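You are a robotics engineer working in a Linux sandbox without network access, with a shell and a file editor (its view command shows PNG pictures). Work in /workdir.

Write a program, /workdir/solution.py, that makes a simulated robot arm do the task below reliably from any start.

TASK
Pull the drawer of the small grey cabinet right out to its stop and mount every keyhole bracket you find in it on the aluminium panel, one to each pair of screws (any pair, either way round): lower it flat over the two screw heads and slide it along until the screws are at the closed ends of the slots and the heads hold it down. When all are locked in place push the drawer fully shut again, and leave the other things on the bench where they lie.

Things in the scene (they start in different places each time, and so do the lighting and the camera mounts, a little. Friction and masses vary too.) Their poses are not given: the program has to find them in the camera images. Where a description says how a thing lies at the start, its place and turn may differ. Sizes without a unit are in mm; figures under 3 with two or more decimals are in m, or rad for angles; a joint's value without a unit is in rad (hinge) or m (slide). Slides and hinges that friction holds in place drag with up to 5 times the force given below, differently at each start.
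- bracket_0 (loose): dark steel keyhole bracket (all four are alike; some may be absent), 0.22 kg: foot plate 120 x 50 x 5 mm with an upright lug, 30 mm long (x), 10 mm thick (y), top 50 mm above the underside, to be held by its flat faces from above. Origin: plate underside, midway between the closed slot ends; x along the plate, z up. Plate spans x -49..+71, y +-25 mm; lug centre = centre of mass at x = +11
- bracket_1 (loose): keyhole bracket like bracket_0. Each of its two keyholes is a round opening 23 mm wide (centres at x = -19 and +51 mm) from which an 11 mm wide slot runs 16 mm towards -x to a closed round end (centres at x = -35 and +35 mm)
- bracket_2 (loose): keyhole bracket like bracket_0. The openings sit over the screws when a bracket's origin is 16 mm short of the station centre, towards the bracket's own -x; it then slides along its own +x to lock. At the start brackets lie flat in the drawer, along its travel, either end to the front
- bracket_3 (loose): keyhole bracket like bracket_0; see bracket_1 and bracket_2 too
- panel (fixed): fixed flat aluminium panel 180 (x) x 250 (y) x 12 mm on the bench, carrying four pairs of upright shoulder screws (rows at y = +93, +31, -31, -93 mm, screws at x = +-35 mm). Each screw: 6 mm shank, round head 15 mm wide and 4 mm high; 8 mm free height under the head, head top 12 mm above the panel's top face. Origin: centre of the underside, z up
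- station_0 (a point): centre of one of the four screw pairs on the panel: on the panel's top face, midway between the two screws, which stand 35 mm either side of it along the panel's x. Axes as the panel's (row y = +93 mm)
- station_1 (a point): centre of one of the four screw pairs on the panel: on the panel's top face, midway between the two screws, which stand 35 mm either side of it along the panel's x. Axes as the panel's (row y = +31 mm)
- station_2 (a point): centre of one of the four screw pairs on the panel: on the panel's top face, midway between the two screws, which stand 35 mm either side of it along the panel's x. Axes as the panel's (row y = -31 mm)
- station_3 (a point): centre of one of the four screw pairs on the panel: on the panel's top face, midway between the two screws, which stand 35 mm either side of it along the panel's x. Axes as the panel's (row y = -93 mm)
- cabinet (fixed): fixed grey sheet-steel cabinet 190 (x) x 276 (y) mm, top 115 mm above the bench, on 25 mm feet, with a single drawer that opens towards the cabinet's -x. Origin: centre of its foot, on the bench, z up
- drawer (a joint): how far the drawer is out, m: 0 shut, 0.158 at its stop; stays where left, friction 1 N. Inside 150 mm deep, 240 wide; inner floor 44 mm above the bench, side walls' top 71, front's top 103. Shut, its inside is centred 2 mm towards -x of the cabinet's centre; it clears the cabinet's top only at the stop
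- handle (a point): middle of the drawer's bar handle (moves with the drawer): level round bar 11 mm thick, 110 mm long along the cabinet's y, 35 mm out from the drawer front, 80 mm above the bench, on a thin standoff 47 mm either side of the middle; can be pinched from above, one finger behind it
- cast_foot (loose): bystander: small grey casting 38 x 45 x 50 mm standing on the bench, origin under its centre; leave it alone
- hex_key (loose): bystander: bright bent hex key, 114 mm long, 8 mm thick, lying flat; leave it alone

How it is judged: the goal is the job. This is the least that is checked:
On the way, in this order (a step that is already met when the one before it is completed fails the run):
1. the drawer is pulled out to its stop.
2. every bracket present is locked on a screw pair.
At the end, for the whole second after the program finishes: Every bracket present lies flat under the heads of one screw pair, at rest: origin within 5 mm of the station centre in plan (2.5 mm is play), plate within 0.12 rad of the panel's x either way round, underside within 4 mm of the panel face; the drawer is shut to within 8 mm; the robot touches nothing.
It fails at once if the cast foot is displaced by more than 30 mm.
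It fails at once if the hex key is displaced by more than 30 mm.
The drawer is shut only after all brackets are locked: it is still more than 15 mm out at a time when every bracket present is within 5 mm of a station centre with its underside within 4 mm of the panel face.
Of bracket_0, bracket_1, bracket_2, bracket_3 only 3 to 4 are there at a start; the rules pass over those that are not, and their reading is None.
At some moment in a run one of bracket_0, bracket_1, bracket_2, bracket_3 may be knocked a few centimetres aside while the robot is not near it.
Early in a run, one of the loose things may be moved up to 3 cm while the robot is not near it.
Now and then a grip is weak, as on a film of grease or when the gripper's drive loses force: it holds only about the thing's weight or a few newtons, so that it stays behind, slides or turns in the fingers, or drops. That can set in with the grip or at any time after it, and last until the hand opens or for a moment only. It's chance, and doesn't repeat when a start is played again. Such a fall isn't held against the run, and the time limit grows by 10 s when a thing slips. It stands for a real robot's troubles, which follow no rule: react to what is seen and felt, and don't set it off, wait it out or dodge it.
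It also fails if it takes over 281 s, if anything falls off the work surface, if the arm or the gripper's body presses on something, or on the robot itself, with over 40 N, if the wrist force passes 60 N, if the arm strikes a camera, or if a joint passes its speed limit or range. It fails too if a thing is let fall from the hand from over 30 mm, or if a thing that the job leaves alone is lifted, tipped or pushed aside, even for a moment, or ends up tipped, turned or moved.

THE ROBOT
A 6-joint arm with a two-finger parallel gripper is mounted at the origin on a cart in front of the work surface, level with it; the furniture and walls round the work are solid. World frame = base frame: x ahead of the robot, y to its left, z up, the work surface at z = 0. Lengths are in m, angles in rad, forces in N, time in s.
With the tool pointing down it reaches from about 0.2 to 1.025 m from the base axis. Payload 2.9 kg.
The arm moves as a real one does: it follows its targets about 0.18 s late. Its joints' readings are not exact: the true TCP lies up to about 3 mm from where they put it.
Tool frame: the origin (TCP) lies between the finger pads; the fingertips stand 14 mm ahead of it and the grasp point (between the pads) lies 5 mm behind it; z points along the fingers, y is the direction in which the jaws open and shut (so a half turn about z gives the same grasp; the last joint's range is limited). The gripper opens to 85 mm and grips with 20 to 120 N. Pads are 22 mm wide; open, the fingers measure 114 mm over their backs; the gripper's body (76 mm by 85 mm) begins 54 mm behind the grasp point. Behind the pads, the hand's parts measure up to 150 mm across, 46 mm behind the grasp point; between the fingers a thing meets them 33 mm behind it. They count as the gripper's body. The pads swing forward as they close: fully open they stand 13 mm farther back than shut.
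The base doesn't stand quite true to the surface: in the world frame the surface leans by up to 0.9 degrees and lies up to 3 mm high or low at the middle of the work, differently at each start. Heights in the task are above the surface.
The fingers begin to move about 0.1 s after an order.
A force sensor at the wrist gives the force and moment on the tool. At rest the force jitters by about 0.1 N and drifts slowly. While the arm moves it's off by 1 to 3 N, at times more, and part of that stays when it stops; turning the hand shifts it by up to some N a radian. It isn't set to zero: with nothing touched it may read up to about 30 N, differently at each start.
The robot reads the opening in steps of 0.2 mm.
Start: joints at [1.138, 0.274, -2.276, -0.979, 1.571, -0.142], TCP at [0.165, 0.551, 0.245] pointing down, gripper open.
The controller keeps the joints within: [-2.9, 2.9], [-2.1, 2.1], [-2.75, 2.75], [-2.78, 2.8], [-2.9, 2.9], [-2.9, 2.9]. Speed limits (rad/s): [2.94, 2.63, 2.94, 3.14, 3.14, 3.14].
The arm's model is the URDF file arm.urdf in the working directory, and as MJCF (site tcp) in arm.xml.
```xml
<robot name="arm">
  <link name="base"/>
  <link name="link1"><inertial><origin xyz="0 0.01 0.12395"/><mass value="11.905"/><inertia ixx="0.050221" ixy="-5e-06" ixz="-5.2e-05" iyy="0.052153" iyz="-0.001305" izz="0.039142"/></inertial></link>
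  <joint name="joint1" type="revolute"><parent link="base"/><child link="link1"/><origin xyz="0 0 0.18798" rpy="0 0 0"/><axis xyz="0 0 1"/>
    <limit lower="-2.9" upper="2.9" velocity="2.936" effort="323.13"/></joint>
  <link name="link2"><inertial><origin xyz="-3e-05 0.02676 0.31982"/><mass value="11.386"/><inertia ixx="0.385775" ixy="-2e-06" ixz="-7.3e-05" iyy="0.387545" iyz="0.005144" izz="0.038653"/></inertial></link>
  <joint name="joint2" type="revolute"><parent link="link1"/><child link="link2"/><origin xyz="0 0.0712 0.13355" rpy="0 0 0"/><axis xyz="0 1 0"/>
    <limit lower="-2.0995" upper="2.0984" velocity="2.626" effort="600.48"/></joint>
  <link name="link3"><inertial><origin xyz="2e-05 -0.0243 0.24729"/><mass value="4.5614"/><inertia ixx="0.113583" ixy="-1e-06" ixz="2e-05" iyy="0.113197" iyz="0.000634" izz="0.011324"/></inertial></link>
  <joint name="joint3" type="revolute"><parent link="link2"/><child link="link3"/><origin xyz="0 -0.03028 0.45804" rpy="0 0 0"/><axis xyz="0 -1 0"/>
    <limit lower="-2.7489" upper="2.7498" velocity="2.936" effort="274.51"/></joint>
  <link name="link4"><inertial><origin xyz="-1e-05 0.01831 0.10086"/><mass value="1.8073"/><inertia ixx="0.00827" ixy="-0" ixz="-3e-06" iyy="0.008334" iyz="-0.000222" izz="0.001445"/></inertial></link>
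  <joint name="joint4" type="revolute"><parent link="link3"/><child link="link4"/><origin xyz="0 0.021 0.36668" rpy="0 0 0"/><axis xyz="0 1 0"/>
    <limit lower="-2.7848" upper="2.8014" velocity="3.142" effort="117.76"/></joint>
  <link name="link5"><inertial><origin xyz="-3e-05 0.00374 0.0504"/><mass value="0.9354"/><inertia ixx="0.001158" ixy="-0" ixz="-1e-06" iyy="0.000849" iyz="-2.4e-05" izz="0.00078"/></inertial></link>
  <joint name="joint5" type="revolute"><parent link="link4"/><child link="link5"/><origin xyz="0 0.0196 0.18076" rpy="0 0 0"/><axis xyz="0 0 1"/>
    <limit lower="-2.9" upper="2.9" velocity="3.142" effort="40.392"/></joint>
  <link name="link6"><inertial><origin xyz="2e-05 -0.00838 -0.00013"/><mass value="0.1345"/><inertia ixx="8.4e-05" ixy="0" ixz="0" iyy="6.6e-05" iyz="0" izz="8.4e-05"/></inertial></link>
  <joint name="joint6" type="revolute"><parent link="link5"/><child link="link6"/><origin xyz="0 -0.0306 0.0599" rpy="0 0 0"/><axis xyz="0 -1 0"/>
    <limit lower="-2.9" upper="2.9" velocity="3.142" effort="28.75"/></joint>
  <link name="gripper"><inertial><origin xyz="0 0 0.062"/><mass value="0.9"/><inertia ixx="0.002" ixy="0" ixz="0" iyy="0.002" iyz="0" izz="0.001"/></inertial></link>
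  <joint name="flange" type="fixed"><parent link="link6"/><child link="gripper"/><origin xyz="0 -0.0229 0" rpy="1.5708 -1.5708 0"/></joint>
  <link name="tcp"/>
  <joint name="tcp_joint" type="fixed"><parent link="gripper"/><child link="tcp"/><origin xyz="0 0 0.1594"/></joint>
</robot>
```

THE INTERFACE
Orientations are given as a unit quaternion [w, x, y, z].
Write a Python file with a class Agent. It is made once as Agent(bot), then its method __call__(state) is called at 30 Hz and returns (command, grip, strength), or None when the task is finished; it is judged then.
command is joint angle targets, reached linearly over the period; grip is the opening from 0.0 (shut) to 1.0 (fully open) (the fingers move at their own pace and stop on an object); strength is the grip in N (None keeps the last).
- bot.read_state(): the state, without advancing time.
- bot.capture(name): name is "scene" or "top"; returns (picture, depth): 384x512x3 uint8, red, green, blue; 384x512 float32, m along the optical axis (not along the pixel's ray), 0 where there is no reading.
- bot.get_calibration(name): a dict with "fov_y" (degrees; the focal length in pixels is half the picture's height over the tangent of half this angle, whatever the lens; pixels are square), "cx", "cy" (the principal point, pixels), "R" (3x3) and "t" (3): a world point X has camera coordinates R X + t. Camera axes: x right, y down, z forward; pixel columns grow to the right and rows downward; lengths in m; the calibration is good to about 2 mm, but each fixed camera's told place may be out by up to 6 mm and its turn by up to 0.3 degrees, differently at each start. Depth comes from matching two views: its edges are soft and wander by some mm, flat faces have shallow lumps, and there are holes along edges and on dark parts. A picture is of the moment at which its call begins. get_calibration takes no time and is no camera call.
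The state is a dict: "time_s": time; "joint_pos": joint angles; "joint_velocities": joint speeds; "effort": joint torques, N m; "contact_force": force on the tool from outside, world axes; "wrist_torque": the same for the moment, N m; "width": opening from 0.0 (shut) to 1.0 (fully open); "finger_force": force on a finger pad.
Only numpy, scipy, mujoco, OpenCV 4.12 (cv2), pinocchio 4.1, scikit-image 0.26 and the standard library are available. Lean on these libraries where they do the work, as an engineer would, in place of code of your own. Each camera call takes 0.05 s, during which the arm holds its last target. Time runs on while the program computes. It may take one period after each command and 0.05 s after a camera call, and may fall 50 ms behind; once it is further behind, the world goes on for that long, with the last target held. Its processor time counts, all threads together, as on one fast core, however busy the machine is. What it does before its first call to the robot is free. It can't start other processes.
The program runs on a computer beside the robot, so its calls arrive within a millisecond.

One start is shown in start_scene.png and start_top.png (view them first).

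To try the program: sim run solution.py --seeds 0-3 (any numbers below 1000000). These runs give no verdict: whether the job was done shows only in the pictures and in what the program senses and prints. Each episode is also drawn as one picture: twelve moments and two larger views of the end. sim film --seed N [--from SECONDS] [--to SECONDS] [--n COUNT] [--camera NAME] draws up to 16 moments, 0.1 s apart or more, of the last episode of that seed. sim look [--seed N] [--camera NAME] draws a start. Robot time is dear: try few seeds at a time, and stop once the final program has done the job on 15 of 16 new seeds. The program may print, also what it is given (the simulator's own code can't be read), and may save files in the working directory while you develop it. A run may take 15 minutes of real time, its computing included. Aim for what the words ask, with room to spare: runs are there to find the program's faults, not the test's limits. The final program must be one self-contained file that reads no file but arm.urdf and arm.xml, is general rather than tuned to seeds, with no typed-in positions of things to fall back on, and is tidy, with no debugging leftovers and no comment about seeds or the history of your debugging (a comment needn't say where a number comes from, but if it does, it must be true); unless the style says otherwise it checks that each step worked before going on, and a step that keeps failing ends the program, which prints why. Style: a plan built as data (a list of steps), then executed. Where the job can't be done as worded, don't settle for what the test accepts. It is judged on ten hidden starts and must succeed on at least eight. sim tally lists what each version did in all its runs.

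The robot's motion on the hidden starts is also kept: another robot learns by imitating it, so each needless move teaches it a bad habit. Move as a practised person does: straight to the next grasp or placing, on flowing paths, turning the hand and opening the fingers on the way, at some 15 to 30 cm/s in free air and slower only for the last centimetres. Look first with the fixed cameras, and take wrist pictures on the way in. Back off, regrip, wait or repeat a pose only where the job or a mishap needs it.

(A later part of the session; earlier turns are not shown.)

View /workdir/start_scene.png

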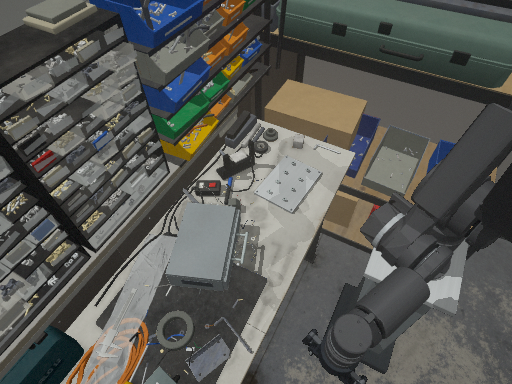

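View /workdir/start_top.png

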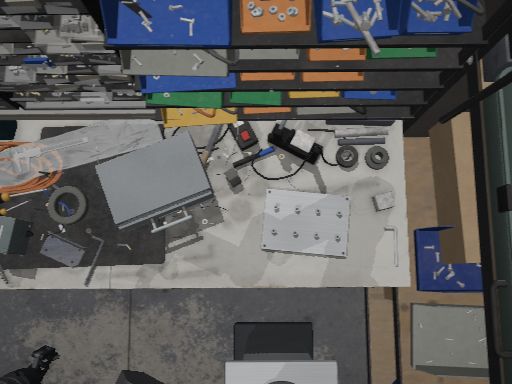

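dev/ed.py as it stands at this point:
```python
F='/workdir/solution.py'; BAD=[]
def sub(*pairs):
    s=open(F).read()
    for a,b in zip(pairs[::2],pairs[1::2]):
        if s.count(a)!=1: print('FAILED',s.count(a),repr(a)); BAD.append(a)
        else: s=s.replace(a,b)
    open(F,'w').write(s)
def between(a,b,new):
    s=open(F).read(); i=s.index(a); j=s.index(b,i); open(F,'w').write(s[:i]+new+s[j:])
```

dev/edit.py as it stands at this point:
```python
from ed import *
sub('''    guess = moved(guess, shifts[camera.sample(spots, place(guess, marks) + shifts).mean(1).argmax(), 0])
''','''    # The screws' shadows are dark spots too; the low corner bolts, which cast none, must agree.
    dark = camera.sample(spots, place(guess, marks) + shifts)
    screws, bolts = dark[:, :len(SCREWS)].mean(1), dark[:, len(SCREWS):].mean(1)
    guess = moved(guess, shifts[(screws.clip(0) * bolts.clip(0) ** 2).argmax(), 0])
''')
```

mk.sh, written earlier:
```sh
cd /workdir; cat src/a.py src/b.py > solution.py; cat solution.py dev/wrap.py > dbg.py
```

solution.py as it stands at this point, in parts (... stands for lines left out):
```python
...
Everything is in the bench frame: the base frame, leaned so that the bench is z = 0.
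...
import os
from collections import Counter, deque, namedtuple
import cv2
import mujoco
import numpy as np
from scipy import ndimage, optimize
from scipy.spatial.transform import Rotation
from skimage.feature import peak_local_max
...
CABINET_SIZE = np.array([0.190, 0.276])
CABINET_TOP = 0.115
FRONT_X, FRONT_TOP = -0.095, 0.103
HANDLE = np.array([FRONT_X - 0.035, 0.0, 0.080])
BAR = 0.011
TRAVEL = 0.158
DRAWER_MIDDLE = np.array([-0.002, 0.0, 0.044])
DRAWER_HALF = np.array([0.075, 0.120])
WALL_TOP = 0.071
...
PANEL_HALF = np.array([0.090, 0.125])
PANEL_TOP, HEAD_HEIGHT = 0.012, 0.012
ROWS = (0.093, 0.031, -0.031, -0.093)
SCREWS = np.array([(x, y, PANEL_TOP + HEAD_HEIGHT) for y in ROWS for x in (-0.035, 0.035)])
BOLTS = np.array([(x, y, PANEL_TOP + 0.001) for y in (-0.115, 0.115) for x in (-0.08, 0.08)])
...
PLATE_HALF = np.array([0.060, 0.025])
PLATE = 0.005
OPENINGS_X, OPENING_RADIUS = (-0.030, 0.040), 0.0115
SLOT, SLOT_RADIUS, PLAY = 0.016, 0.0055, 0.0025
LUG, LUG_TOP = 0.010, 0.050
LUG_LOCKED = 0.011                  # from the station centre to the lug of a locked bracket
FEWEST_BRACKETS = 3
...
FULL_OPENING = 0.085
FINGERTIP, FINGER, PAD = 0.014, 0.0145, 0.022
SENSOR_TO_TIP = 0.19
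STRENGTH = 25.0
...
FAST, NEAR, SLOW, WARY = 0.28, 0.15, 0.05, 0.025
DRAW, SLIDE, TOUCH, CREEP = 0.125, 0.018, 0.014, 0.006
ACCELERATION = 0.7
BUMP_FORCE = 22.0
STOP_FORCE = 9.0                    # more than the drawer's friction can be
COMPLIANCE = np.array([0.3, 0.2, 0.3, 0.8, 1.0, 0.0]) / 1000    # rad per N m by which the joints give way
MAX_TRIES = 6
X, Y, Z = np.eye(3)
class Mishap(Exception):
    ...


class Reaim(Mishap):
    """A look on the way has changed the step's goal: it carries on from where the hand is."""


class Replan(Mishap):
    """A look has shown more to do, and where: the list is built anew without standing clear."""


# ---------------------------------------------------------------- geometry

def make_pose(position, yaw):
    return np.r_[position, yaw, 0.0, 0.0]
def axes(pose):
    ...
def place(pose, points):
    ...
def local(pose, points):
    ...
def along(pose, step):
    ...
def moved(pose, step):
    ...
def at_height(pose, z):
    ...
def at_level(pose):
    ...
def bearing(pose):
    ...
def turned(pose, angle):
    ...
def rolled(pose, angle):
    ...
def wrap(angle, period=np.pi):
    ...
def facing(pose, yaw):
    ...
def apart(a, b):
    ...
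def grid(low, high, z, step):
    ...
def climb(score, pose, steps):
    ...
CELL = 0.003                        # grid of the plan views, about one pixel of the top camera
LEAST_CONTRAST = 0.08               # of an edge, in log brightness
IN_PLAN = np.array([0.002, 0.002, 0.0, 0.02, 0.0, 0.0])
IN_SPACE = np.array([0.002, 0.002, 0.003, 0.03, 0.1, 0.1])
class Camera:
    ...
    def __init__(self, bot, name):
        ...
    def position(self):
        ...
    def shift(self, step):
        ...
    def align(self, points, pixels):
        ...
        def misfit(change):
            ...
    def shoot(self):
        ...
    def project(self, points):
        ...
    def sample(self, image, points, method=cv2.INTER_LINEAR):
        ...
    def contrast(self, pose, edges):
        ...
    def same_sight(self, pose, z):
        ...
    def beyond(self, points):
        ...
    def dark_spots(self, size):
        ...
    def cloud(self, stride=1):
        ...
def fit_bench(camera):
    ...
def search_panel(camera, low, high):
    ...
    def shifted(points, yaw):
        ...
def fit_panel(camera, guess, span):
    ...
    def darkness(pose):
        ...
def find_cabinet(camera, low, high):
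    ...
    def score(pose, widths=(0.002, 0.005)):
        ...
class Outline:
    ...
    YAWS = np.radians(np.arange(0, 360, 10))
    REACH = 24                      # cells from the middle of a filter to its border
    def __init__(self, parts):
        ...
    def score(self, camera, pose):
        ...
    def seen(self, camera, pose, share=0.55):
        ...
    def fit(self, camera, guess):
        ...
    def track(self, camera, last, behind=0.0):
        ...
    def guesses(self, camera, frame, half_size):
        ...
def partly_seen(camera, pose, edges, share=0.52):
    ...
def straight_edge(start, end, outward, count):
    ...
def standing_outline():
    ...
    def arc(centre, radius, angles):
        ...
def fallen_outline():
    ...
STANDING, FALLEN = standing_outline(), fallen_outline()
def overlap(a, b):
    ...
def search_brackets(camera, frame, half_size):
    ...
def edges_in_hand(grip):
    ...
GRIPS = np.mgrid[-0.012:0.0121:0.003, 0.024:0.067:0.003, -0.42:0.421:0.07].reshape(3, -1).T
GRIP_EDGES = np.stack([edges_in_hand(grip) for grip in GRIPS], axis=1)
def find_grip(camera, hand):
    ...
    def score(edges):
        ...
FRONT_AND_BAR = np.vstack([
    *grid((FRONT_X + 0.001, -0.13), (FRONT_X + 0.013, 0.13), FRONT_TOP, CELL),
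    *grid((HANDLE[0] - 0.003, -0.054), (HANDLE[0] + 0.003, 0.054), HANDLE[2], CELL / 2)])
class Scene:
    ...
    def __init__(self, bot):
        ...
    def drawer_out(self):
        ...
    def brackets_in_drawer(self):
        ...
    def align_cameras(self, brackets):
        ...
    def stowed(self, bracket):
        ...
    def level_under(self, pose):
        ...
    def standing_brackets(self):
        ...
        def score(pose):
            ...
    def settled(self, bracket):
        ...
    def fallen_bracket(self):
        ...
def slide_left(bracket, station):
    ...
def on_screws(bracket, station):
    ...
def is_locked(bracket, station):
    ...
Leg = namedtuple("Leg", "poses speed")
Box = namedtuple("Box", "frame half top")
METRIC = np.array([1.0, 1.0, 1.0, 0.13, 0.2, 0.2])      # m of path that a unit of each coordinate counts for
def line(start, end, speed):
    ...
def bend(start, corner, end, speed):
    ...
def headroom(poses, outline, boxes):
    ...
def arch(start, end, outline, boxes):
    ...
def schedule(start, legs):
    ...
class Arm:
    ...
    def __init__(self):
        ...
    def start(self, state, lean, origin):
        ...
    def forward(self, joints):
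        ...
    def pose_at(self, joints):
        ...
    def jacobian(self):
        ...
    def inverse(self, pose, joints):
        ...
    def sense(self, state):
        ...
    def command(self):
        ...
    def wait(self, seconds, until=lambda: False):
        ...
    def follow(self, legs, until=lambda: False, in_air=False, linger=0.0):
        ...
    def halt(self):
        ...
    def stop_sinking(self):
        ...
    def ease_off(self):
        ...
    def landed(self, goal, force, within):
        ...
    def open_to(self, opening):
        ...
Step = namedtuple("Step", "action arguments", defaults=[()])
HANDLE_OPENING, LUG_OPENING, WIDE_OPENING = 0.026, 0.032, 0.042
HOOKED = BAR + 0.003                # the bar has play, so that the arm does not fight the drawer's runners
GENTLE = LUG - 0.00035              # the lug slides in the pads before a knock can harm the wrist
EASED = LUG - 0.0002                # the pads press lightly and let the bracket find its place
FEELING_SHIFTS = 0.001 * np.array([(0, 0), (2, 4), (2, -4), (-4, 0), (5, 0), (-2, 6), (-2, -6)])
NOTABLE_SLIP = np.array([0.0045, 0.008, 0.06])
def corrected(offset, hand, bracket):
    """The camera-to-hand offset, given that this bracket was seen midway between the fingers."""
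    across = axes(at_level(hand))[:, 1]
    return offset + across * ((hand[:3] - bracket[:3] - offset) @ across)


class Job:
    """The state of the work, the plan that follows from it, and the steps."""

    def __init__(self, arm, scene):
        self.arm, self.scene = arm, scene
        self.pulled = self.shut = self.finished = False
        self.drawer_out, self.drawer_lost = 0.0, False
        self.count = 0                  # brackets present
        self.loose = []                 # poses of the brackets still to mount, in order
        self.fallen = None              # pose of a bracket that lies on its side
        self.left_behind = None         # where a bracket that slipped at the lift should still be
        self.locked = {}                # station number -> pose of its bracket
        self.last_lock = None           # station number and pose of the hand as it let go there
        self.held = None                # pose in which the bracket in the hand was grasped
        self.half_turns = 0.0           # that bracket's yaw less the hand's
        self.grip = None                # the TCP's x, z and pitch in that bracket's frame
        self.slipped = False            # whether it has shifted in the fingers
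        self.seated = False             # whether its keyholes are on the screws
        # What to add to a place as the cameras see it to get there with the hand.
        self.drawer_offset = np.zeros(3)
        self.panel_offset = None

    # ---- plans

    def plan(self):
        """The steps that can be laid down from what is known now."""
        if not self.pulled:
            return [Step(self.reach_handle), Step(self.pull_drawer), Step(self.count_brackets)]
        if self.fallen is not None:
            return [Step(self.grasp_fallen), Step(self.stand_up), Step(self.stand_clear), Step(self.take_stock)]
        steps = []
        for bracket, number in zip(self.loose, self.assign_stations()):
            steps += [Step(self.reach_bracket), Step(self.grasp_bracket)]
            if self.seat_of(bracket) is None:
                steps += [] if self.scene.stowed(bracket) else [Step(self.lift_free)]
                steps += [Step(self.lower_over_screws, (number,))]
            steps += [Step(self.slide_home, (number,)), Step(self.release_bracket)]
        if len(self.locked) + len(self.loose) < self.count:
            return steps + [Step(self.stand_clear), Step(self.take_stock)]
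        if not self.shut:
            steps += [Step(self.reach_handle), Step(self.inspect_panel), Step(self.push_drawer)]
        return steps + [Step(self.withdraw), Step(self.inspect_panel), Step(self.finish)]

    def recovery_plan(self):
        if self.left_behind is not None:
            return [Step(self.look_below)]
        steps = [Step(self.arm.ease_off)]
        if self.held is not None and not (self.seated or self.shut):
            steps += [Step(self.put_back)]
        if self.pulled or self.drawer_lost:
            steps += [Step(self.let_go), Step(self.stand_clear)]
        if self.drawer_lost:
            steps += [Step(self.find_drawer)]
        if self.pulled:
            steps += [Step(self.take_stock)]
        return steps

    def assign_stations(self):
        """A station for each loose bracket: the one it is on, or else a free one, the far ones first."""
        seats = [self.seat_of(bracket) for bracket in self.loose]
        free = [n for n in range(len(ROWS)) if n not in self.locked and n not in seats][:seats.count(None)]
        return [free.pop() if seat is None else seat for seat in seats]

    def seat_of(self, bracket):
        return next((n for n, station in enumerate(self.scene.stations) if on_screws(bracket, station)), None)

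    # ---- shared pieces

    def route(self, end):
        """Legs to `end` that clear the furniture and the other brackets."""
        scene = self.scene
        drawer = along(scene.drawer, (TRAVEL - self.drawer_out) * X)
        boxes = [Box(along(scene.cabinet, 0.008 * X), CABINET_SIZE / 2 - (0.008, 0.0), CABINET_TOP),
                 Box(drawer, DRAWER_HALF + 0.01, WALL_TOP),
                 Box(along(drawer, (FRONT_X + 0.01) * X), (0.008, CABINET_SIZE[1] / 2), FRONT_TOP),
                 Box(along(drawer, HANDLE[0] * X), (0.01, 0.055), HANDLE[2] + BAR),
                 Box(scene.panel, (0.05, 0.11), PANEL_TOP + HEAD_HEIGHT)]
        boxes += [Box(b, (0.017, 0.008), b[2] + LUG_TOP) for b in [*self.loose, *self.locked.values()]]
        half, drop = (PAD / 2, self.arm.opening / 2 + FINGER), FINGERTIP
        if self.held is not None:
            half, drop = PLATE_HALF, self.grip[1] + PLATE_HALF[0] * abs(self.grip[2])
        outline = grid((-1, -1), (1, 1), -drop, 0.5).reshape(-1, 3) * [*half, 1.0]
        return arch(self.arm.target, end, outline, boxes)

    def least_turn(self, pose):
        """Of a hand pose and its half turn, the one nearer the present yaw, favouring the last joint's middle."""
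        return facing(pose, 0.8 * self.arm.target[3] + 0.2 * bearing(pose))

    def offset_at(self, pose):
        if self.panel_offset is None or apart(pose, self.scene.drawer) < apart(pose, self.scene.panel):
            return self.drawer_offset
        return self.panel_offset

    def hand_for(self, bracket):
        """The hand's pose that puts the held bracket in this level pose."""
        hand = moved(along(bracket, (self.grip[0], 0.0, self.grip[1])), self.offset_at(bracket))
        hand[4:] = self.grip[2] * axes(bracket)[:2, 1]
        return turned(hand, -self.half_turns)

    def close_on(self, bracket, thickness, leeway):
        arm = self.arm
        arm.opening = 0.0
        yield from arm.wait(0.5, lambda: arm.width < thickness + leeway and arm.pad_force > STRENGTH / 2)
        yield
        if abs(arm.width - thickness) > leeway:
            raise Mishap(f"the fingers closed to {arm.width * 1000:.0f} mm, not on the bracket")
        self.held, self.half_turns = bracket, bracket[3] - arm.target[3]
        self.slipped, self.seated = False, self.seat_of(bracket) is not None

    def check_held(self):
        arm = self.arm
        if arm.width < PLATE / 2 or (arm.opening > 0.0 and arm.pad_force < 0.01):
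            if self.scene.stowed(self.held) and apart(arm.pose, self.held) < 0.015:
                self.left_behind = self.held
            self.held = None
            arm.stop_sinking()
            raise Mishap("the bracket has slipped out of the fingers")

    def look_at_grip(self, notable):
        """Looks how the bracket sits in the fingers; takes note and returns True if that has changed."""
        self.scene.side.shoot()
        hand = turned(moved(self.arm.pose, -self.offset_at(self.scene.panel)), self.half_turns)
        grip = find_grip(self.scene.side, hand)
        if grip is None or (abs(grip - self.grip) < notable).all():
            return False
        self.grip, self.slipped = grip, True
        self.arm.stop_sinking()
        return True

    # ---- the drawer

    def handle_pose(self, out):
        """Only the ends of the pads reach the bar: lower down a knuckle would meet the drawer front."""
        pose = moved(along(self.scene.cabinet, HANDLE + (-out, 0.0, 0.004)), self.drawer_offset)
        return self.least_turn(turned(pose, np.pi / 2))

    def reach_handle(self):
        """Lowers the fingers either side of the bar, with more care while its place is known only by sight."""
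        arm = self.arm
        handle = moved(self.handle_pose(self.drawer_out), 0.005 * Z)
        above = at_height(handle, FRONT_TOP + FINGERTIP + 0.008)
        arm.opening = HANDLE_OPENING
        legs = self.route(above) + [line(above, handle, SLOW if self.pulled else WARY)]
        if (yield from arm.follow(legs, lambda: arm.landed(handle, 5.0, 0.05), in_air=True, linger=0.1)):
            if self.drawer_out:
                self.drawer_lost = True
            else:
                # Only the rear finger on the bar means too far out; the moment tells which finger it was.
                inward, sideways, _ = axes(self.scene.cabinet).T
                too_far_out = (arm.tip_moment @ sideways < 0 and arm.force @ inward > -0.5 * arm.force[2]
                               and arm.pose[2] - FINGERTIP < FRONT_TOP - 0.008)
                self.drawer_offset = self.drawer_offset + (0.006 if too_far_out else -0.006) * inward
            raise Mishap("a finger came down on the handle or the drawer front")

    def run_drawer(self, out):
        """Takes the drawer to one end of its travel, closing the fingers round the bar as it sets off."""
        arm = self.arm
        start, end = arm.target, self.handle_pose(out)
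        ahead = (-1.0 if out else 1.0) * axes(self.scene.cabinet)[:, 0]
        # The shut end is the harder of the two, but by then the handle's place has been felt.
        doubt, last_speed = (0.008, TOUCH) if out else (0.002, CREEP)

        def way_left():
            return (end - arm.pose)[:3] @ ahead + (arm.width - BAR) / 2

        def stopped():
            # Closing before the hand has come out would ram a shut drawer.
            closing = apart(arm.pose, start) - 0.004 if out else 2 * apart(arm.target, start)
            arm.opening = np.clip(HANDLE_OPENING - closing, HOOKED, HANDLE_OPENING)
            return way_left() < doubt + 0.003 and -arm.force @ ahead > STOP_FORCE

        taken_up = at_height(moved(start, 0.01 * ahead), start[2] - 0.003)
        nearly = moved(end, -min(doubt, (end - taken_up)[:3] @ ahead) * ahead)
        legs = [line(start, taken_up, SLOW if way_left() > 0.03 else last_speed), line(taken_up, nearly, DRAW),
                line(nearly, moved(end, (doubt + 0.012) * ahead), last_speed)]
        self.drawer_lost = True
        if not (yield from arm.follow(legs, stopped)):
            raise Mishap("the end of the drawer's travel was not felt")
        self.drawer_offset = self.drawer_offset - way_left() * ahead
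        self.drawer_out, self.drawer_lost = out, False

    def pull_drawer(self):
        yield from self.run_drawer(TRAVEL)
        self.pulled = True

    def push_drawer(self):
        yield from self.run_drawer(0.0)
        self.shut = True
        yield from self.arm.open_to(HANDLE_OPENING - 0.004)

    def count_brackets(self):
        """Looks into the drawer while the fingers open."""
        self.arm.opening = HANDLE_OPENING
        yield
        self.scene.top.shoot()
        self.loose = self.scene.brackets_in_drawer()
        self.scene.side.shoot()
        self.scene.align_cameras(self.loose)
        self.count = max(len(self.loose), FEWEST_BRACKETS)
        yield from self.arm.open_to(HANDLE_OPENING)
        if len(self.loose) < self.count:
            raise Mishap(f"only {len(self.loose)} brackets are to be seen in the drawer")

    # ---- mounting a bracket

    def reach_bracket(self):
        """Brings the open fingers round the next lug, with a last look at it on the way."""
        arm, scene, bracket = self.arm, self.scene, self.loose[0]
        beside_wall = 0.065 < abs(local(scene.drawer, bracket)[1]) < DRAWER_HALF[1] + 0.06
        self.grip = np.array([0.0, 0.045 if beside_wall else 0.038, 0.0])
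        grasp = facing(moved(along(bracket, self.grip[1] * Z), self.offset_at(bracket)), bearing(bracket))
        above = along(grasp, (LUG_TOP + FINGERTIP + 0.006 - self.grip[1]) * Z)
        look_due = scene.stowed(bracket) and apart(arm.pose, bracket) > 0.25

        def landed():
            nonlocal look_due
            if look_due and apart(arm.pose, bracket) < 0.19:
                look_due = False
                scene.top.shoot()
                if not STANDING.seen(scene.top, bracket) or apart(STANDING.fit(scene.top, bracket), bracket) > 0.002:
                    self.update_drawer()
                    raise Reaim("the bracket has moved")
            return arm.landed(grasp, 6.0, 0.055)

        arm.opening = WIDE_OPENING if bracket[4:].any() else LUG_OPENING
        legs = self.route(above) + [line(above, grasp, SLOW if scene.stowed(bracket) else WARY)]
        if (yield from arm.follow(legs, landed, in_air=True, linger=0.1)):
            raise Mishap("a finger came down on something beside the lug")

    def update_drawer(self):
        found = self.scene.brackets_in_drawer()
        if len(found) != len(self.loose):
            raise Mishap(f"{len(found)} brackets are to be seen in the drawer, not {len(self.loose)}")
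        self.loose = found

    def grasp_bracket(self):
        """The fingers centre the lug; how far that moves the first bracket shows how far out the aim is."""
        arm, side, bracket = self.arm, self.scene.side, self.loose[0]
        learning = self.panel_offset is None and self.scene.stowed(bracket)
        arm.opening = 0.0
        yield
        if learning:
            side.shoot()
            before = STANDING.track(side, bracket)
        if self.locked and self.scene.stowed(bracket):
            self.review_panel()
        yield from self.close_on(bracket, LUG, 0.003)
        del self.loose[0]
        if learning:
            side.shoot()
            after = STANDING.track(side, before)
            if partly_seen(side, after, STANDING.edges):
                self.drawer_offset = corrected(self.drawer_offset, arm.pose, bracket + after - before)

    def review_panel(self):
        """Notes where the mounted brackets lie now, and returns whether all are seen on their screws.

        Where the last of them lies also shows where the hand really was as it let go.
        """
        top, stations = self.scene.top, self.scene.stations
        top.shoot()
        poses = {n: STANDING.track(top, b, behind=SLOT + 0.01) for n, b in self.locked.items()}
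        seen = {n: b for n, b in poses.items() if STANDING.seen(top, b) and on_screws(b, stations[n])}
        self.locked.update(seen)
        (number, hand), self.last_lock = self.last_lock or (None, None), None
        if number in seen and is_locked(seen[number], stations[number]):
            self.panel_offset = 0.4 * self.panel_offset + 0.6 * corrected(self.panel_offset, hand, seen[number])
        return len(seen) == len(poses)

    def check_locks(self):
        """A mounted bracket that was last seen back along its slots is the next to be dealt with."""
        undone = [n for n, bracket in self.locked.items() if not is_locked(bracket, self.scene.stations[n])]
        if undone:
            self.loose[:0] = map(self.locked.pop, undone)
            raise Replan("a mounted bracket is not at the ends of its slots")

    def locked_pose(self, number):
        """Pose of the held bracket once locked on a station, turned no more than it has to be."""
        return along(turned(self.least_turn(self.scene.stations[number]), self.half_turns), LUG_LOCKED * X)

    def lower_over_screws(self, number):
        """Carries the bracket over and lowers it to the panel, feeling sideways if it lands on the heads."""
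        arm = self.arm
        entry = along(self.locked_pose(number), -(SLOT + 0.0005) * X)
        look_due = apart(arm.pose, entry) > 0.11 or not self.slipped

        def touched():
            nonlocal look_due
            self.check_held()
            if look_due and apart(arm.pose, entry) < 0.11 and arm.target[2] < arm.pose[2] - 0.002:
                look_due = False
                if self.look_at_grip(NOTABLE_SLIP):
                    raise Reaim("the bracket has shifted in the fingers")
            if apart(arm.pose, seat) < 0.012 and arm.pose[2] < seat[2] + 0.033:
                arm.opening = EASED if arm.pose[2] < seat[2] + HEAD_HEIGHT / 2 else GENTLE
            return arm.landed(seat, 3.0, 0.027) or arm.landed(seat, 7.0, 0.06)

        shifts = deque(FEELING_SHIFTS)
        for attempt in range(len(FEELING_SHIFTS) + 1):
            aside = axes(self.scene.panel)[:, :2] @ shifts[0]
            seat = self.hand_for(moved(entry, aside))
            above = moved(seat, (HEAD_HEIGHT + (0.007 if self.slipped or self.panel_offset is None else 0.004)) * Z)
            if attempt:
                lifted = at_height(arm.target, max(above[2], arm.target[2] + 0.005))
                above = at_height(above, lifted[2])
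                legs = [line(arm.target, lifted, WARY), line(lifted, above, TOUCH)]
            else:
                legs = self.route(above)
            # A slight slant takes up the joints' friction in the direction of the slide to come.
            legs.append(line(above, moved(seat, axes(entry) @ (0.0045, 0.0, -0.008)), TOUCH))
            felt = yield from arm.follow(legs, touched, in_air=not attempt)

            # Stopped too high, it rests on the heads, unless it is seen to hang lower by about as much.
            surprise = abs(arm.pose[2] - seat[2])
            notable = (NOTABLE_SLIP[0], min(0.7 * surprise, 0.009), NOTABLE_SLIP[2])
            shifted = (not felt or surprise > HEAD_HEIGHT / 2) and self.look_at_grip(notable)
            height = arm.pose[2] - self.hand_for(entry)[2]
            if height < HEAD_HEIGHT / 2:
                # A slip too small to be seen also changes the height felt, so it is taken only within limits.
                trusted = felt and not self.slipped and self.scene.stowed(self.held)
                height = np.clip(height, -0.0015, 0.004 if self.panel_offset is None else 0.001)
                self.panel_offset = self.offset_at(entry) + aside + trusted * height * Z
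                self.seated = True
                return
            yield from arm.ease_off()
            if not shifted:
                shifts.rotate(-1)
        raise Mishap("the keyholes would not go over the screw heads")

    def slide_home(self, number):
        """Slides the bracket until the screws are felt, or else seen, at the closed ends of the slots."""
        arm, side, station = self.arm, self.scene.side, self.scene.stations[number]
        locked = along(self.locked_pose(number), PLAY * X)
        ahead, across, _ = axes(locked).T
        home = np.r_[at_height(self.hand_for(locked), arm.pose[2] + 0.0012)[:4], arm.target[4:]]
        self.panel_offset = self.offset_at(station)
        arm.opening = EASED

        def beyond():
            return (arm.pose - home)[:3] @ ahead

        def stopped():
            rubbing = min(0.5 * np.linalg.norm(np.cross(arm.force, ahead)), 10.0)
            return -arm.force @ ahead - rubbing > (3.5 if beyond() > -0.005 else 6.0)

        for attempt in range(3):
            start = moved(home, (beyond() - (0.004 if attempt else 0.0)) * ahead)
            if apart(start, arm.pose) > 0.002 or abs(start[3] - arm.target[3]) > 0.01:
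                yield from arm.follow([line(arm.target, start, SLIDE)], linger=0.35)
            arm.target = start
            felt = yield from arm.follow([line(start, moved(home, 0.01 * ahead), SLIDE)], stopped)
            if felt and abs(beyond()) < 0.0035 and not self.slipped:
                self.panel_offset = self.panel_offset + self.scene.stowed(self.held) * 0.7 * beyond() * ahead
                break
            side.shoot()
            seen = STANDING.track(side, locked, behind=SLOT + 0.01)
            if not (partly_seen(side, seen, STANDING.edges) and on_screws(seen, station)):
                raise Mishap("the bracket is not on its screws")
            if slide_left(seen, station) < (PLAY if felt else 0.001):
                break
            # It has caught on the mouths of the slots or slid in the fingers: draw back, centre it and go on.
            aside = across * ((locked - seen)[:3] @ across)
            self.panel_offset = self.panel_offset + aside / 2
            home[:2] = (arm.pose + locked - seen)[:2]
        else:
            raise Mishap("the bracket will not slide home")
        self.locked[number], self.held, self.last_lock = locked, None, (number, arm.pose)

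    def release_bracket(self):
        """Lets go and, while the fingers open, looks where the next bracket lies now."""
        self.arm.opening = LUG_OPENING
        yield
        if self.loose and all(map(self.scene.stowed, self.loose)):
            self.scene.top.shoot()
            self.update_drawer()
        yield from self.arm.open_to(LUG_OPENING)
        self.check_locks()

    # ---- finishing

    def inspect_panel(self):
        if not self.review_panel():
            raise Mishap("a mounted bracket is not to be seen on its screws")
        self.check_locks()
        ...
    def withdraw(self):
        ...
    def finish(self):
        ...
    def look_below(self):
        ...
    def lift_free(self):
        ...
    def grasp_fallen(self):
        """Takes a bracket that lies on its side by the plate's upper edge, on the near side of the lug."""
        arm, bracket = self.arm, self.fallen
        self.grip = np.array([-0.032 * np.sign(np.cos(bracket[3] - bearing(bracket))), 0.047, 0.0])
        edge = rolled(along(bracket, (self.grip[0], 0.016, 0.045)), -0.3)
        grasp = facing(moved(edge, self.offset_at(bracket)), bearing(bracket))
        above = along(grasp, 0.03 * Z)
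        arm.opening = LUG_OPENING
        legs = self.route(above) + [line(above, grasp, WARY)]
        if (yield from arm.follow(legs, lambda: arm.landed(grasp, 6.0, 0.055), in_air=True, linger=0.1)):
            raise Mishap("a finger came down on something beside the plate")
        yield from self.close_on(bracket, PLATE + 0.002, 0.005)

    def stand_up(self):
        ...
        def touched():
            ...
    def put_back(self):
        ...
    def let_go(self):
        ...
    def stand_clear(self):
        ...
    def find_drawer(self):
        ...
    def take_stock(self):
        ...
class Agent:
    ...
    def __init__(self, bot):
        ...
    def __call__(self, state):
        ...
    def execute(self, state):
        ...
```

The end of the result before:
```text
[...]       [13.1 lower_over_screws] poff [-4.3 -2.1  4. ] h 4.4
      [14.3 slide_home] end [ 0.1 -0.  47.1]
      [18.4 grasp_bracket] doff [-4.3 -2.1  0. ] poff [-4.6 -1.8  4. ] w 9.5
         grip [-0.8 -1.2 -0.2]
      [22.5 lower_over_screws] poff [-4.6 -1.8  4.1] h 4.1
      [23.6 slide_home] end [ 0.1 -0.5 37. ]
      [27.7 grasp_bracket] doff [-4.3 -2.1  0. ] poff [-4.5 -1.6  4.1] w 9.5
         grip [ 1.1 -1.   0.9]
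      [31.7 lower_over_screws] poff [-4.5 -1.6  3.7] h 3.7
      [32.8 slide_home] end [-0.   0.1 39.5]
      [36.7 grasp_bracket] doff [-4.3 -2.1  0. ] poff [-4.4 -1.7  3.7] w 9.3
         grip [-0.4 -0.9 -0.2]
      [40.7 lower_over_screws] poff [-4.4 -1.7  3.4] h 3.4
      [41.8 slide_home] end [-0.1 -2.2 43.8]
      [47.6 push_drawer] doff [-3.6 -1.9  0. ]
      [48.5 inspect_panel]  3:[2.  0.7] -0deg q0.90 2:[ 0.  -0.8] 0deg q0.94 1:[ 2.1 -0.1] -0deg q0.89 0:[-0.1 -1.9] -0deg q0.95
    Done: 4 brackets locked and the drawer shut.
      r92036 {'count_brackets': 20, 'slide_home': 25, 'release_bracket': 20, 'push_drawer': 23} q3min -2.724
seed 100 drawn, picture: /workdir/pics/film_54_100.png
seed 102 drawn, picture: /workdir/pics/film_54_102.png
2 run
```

```bash
cd /workdir && cat > edit.py <<'E'
import sys; sys.path.insert(0,'dev')
from ed import *
sub('''        look_due = scene.stowed(bracket) and apart(arm.pose, bracket) > 0.25

        def landed():
            nonlocal look_due
''','''        start, unsure = arm.pose, self.panel_offset is None or bracket[4:].any()
        look_due = scene.stowed(bracket) and apart(start, bracket) > 0.25

        def landed():
            nonlocal look_due
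            if unsure and apart(arm.pose, start) > 0.02:
                arm.opening = WIDE_OPENING
''',
'''        arm.opening = WIDE_OPENING if bracket[4:].any() else LUG_OPENING
''','''        arm.opening = LUG_OPENING
''')
sys.exit(len(BAD))
E
python3 edit.py && sh dev/mk.sh && cp solution.py dev/final_b.py && sim run solution.py --seeds 104-107
```

```text
seed 104: ran (50.04 s, 0.09 s of it while the program computed)
  peaks (forces smoothed over 0.04 s; joint_speed as a share of its limit): {'wrist_N': 27.41, 'joint_speed': 0.48}
  printed:
    Done: 4 brackets locked and the drawer shut.
seed 105: ran (39.68 s, 0.09 s of it while the program computed)
  peaks (forces smoothed over 0.04 s; joint_speed as a share of its limit): {'wrist_N': 23.49, 'joint_speed': 0.52}
  printed:
    Done: 3 brackets locked and the drawer shut.
seed 106: ran (47.31 s, 0.29 s of it while the program computed)
  peaks (forces smoothed over 0.04 s; joint_speed as a share of its limit): {'wrist_N': 21.94, 'joint_speed': 0.53}
  printed:
    9.6 s, lower_over_screws: the bracket has slipped out of the fingers.
    21.2 s, lower_over_screws: the bracket has slipped out of the fingers.
    21.5 s, look_below: the bracket is not where it was.
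    Done: 3 brackets locked and the drawer shut.
seed 107: ran (48.57 s, 0.08 s of it while the program computed)
  peaks (forces smoothed over 0.04 s; joint_speed as a share of its limit): {'wrist_N': 23.15, 'joint_speed': 0.5}
  printed:
    Done: 4 brackets locked and the drawer shut.
seed 104 drawn, picture: /workdir/pics/film_58_104.png
seed 105 drawn, picture: /workdir/pics/film_58_105.png
seed 106 drawn, picture: /workdir/pics/film_58_106.png
seed 107 drawn, picture: /workdir/pics/film_58_107.png
4 run
```

```bash
cd /workdir && sim run solution.py --seeds 108-111
```

```text
seed 108: ran (48.99 s, 0.11 s of it while the program computed)
  peaks (forces smoothed over 0.04 s; joint_speed as a share of its limit): {'wrist_N': 27.96, 'joint_speed': 0.47}
  printed:
    Done: 4 brackets locked and the drawer shut.
seed 109: ran (40.78 s, 0.13 s of it while the program computed)
  peaks (forces smoothed over 0.04 s; joint_speed as a share of its limit): {'wrist_N': 23.0, 'joint_speed': 0.52}
  printed:
    Done: 3 brackets locked and the drawer shut.
seed 110: ran (48.66 s, 0.11 s of it while the program computed)
  peaks (forces smoothed over 0.04 s; joint_speed as a share of its limit): {'wrist_N': 34.08, 'joint_speed': 0.51}
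  printed:
    Done: 4 brackets locked and the drawer shut.
seed 111: ran (52.0 s, 0.75 s of it while the program computed)
  peaks (forces smoothed over 0.04 s; joint_speed as a share of its limit): {'wrist_N': 22.74, 'joint_speed': 0.48}
  printed:
    13.9 s, release_bracket: 2 brackets are to be seen in the drawer, not 3.
    24.6 s, release_bracket: 2 brackets are to be seen in the drawer, not 1.
    Done: 4 brackets locked and the drawer shut.
seed 108 drawn, picture: /workdir/pics/film_62_108.png
seed 109 drawn, picture: /workdir/pics/film_62_109.png
seed 110 drawn, picture: /workdir/pics/film_62_110.png
seed 111 drawn, picture: /workdir/pics/film_62_111.png
4 run
```

```bash
cd /workdir && sim film --seed 111 --from 6 --to 28 --n 12 --camera top; python3 -c "
import cv2,numpy as np,glob,os
f=max(glob.glob('pics/part_*_111.png'),key=os.path.getmtime)
im=cv2.imread(f)
o=[]
for k in range(12):
    r,c=divmod(k,4); o.append(cv2.resize(im[r*225+92:r*225+162,c*300+55:c*300+135],None,fx=4,fy=4,interpolation=cv2.INTER_CUBIC))
cv2.imwrite('pics/a.png',np.vstack([np.hstack(o[i:i+4]) for i in (0,4,8)]))"
```

View /workdir/pics/a.png

```text
picture: /workdir/pics/part_7_111.png
```

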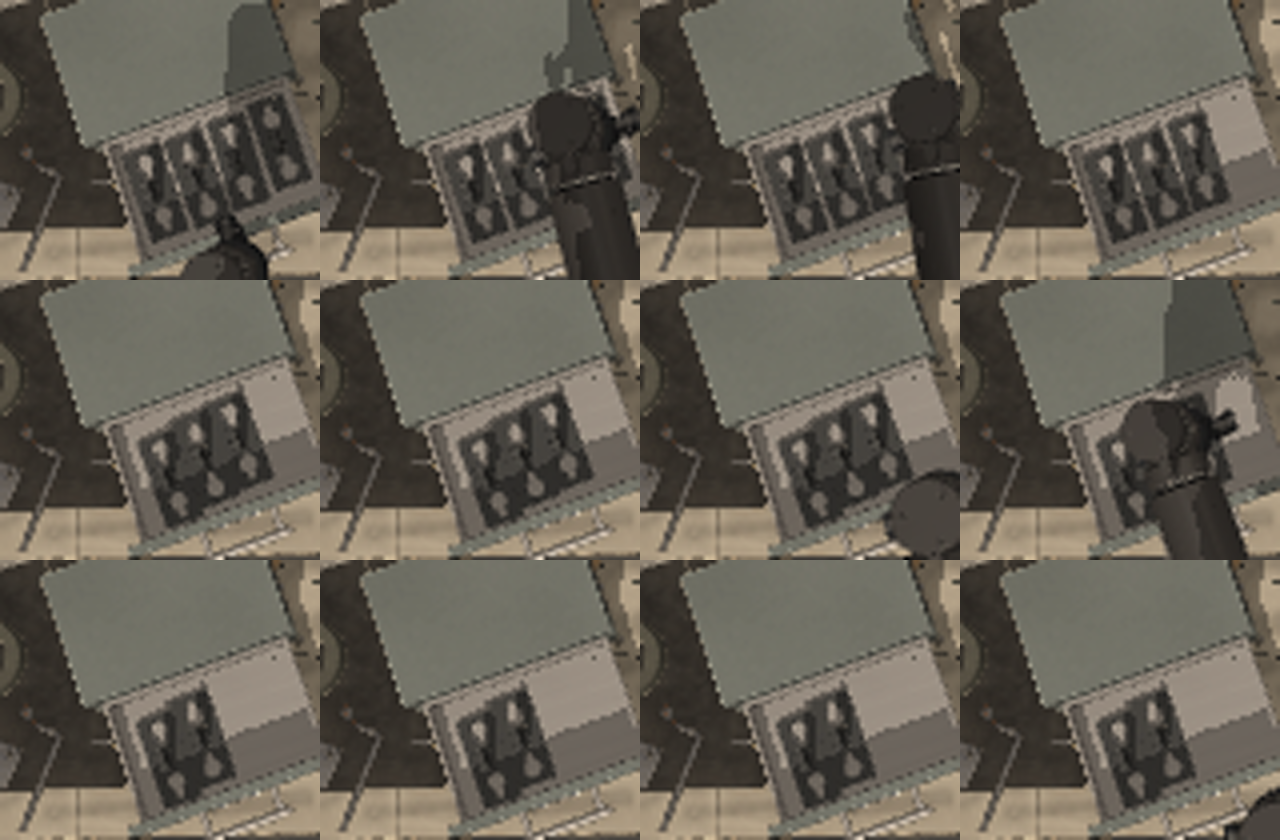

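```bash
cd /workdir && sim film --seed 106 --from 18.6 --to 24.1 --n 12 --camera scene; python3 -c "
import cv2,numpy as np,glob,os
f=max(glob.glob('pics/part_*_106.png'),key=os.path.getmtime)
im=cv2.imread(f)
o=[]
for k in range(12):
    r,c=divmod(k,4); o.append(cv2.resize(im[r*225+115:r*225+185,c*300+95:c*300+175],None,fx=4,fy=4,interpolation=cv2.INTER_CUBIC))
cv2.imwrite('pics/a.png',np.vstack([np.hstack(o[i:i+4]) for i in (0,4,8)]))"; sim tally | tail -4
```

View /workdir/pics/a.png

```text
picture: /workdir/pics/part_8_106.png
version 18, dbg.py: 1 runs, on seeds 17; peak wrist force 25 N, highest fall 0 mm, largest shift of a thing to be left alone 0 mm
version 19, solution.py: 4 runs, on seeds 100-103; peak wrist force 24 N, highest fall 0 mm, largest shift of a thing to be left alone 0 mm
version 20, dbg.py: 2 runs, on seeds 100,102; peak wrist force 24 N, highest fall 0 mm, largest shift of a thing to be left alone 0 mm
version 21, solution.py as it stands: 8 runs, on seeds 104-111; peak wrist force 34 N, highest fall 30 mm, largest shift of a thing to be left alone 0 mm
```

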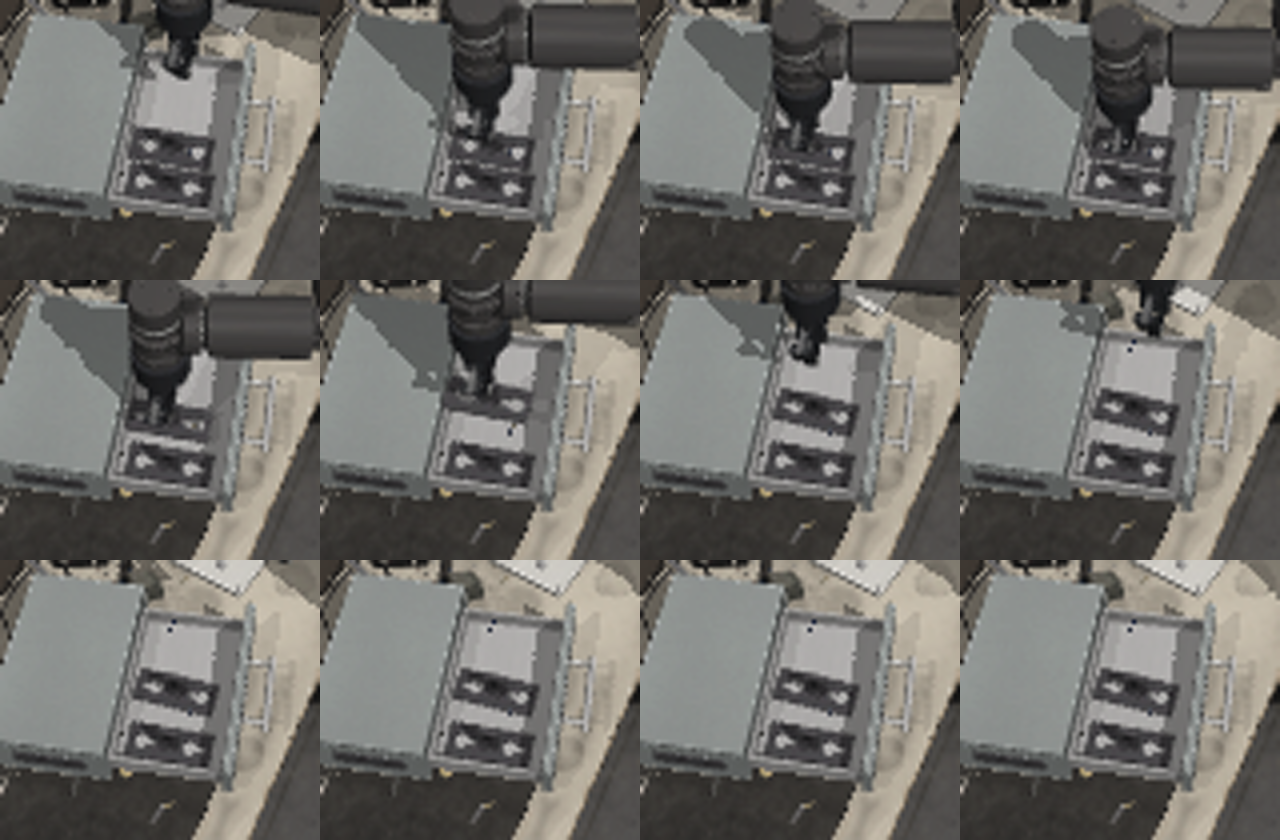

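```bash
cd /workdir && cat > edit.py <<'E'
import sys; sys.path.insert(0,'dev')
from ed import *
between('    def update_drawer(self):','    def grasp_bracket(','''    def update_drawer(self):
        """The number seen can change: a bracket with others against both its long edges shows no outline."""
        expected = len(self.loose)
        self.loose = self.scene.brackets_in_drawer()[:len(ROWS) - len(self.locked)]
        self.count = max(self.count, len(self.locked) + len(self.loose))
        if len(self.loose) != expected:
            raise Replan(f"{len(self.loose)} brackets are to be seen in the drawer, not {expected}")

''')
between('    def release_bracket(self):','    # ---- finishing','''    def release_bracket(self):
        """Lets go and, while the fingers open, looks where the next bracket lies now."""
        self.arm.opening = LUG_OPENING
        yield
        self.scene.top.shoot()
        yield from self.arm.open_to(LUG_OPENING)
        if self.loose and all(map(self.scene.stowed, self.loose)):
            self.update_drawer()
        self.check_locks()

''')
sub('''"""A look has shown more to do, and where: the list is built anew without standing clear."""''',
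'''"""A look has changed what there is to do: the list is built anew without standing clear."""''')
sys.exit(len(BAD))
E
python3 edit.py && sh dev/mk.sh && cp solution.py dev/final_c.py && sim run solution.py --seeds 111-115
```

```text
seed 111: ran (48.03 s, 0.07 s of it while the program computed)
  peaks (forces smoothed over 0.04 s; joint_speed as a share of its limit): {'wrist_N': 22.76, 'joint_speed': 0.48}
  printed:
    14.2 s, release_bracket: 2 brackets are to be seen in the drawer, not 3.
    22.8 s, release_bracket: 2 brackets are to be seen in the drawer, not 1.
    Done: 4 brackets locked and the drawer shut.
seed 112: ran (38.67 s, 0.07 s of it while the program computed)
  peaks (forces smoothed over 0.04 s; joint_speed as a share of its limit): {'wrist_N': 25.7, 'joint_speed': 0.47}
  printed:
    Done: 3 brackets locked and the drawer shut.
seed 113: ran (38.88 s, 0.07 s of it while the program computed)
  peaks (forces smoothed over 0.04 s; joint_speed as a share of its limit): {'wrist_N': 28.19, 'joint_speed': 0.53}
  printed:
    Done: 3 brackets locked and the drawer shut.
seed 114: ran (41.61 s, 0.11 s of it while the program computed)
  peaks (forces smoothed over 0.04 s; joint_speed as a share of its limit): {'wrist_N': 31.63, 'joint_speed': 0.53}
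  printed:
    27.0 s, lower_over_screws: the bracket has slipped out of the fingers.
    Done: 3 brackets locked and the drawer shut.
seed 115: ran (49.73 s, 0.09 s of it while the program computed)
  peaks (forces smoothed over 0.04 s; joint_speed as a share of its limit): {'wrist_N': 28.73, 'joint_speed': 0.49}
  printed:
    18.1 s, lower_over_screws: the bracket has slipped out of the fingers.
    35.1 s, reach_bracket: the bracket has moved.
    Done: 4 brackets locked and the drawer shut.
seed 111 drawn, picture: /workdir/pics/film_67_111.png
seed 112 drawn, picture: /workdir/pics/film_67_112.png
seed 113 drawn, picture: /workdir/pics/film_67_113.png
seed 114 drawn, picture: /workdir/pics/film_67_114.png
seed 115 drawn, picture: /workdir/pics/film_67_115.png
5 run
```

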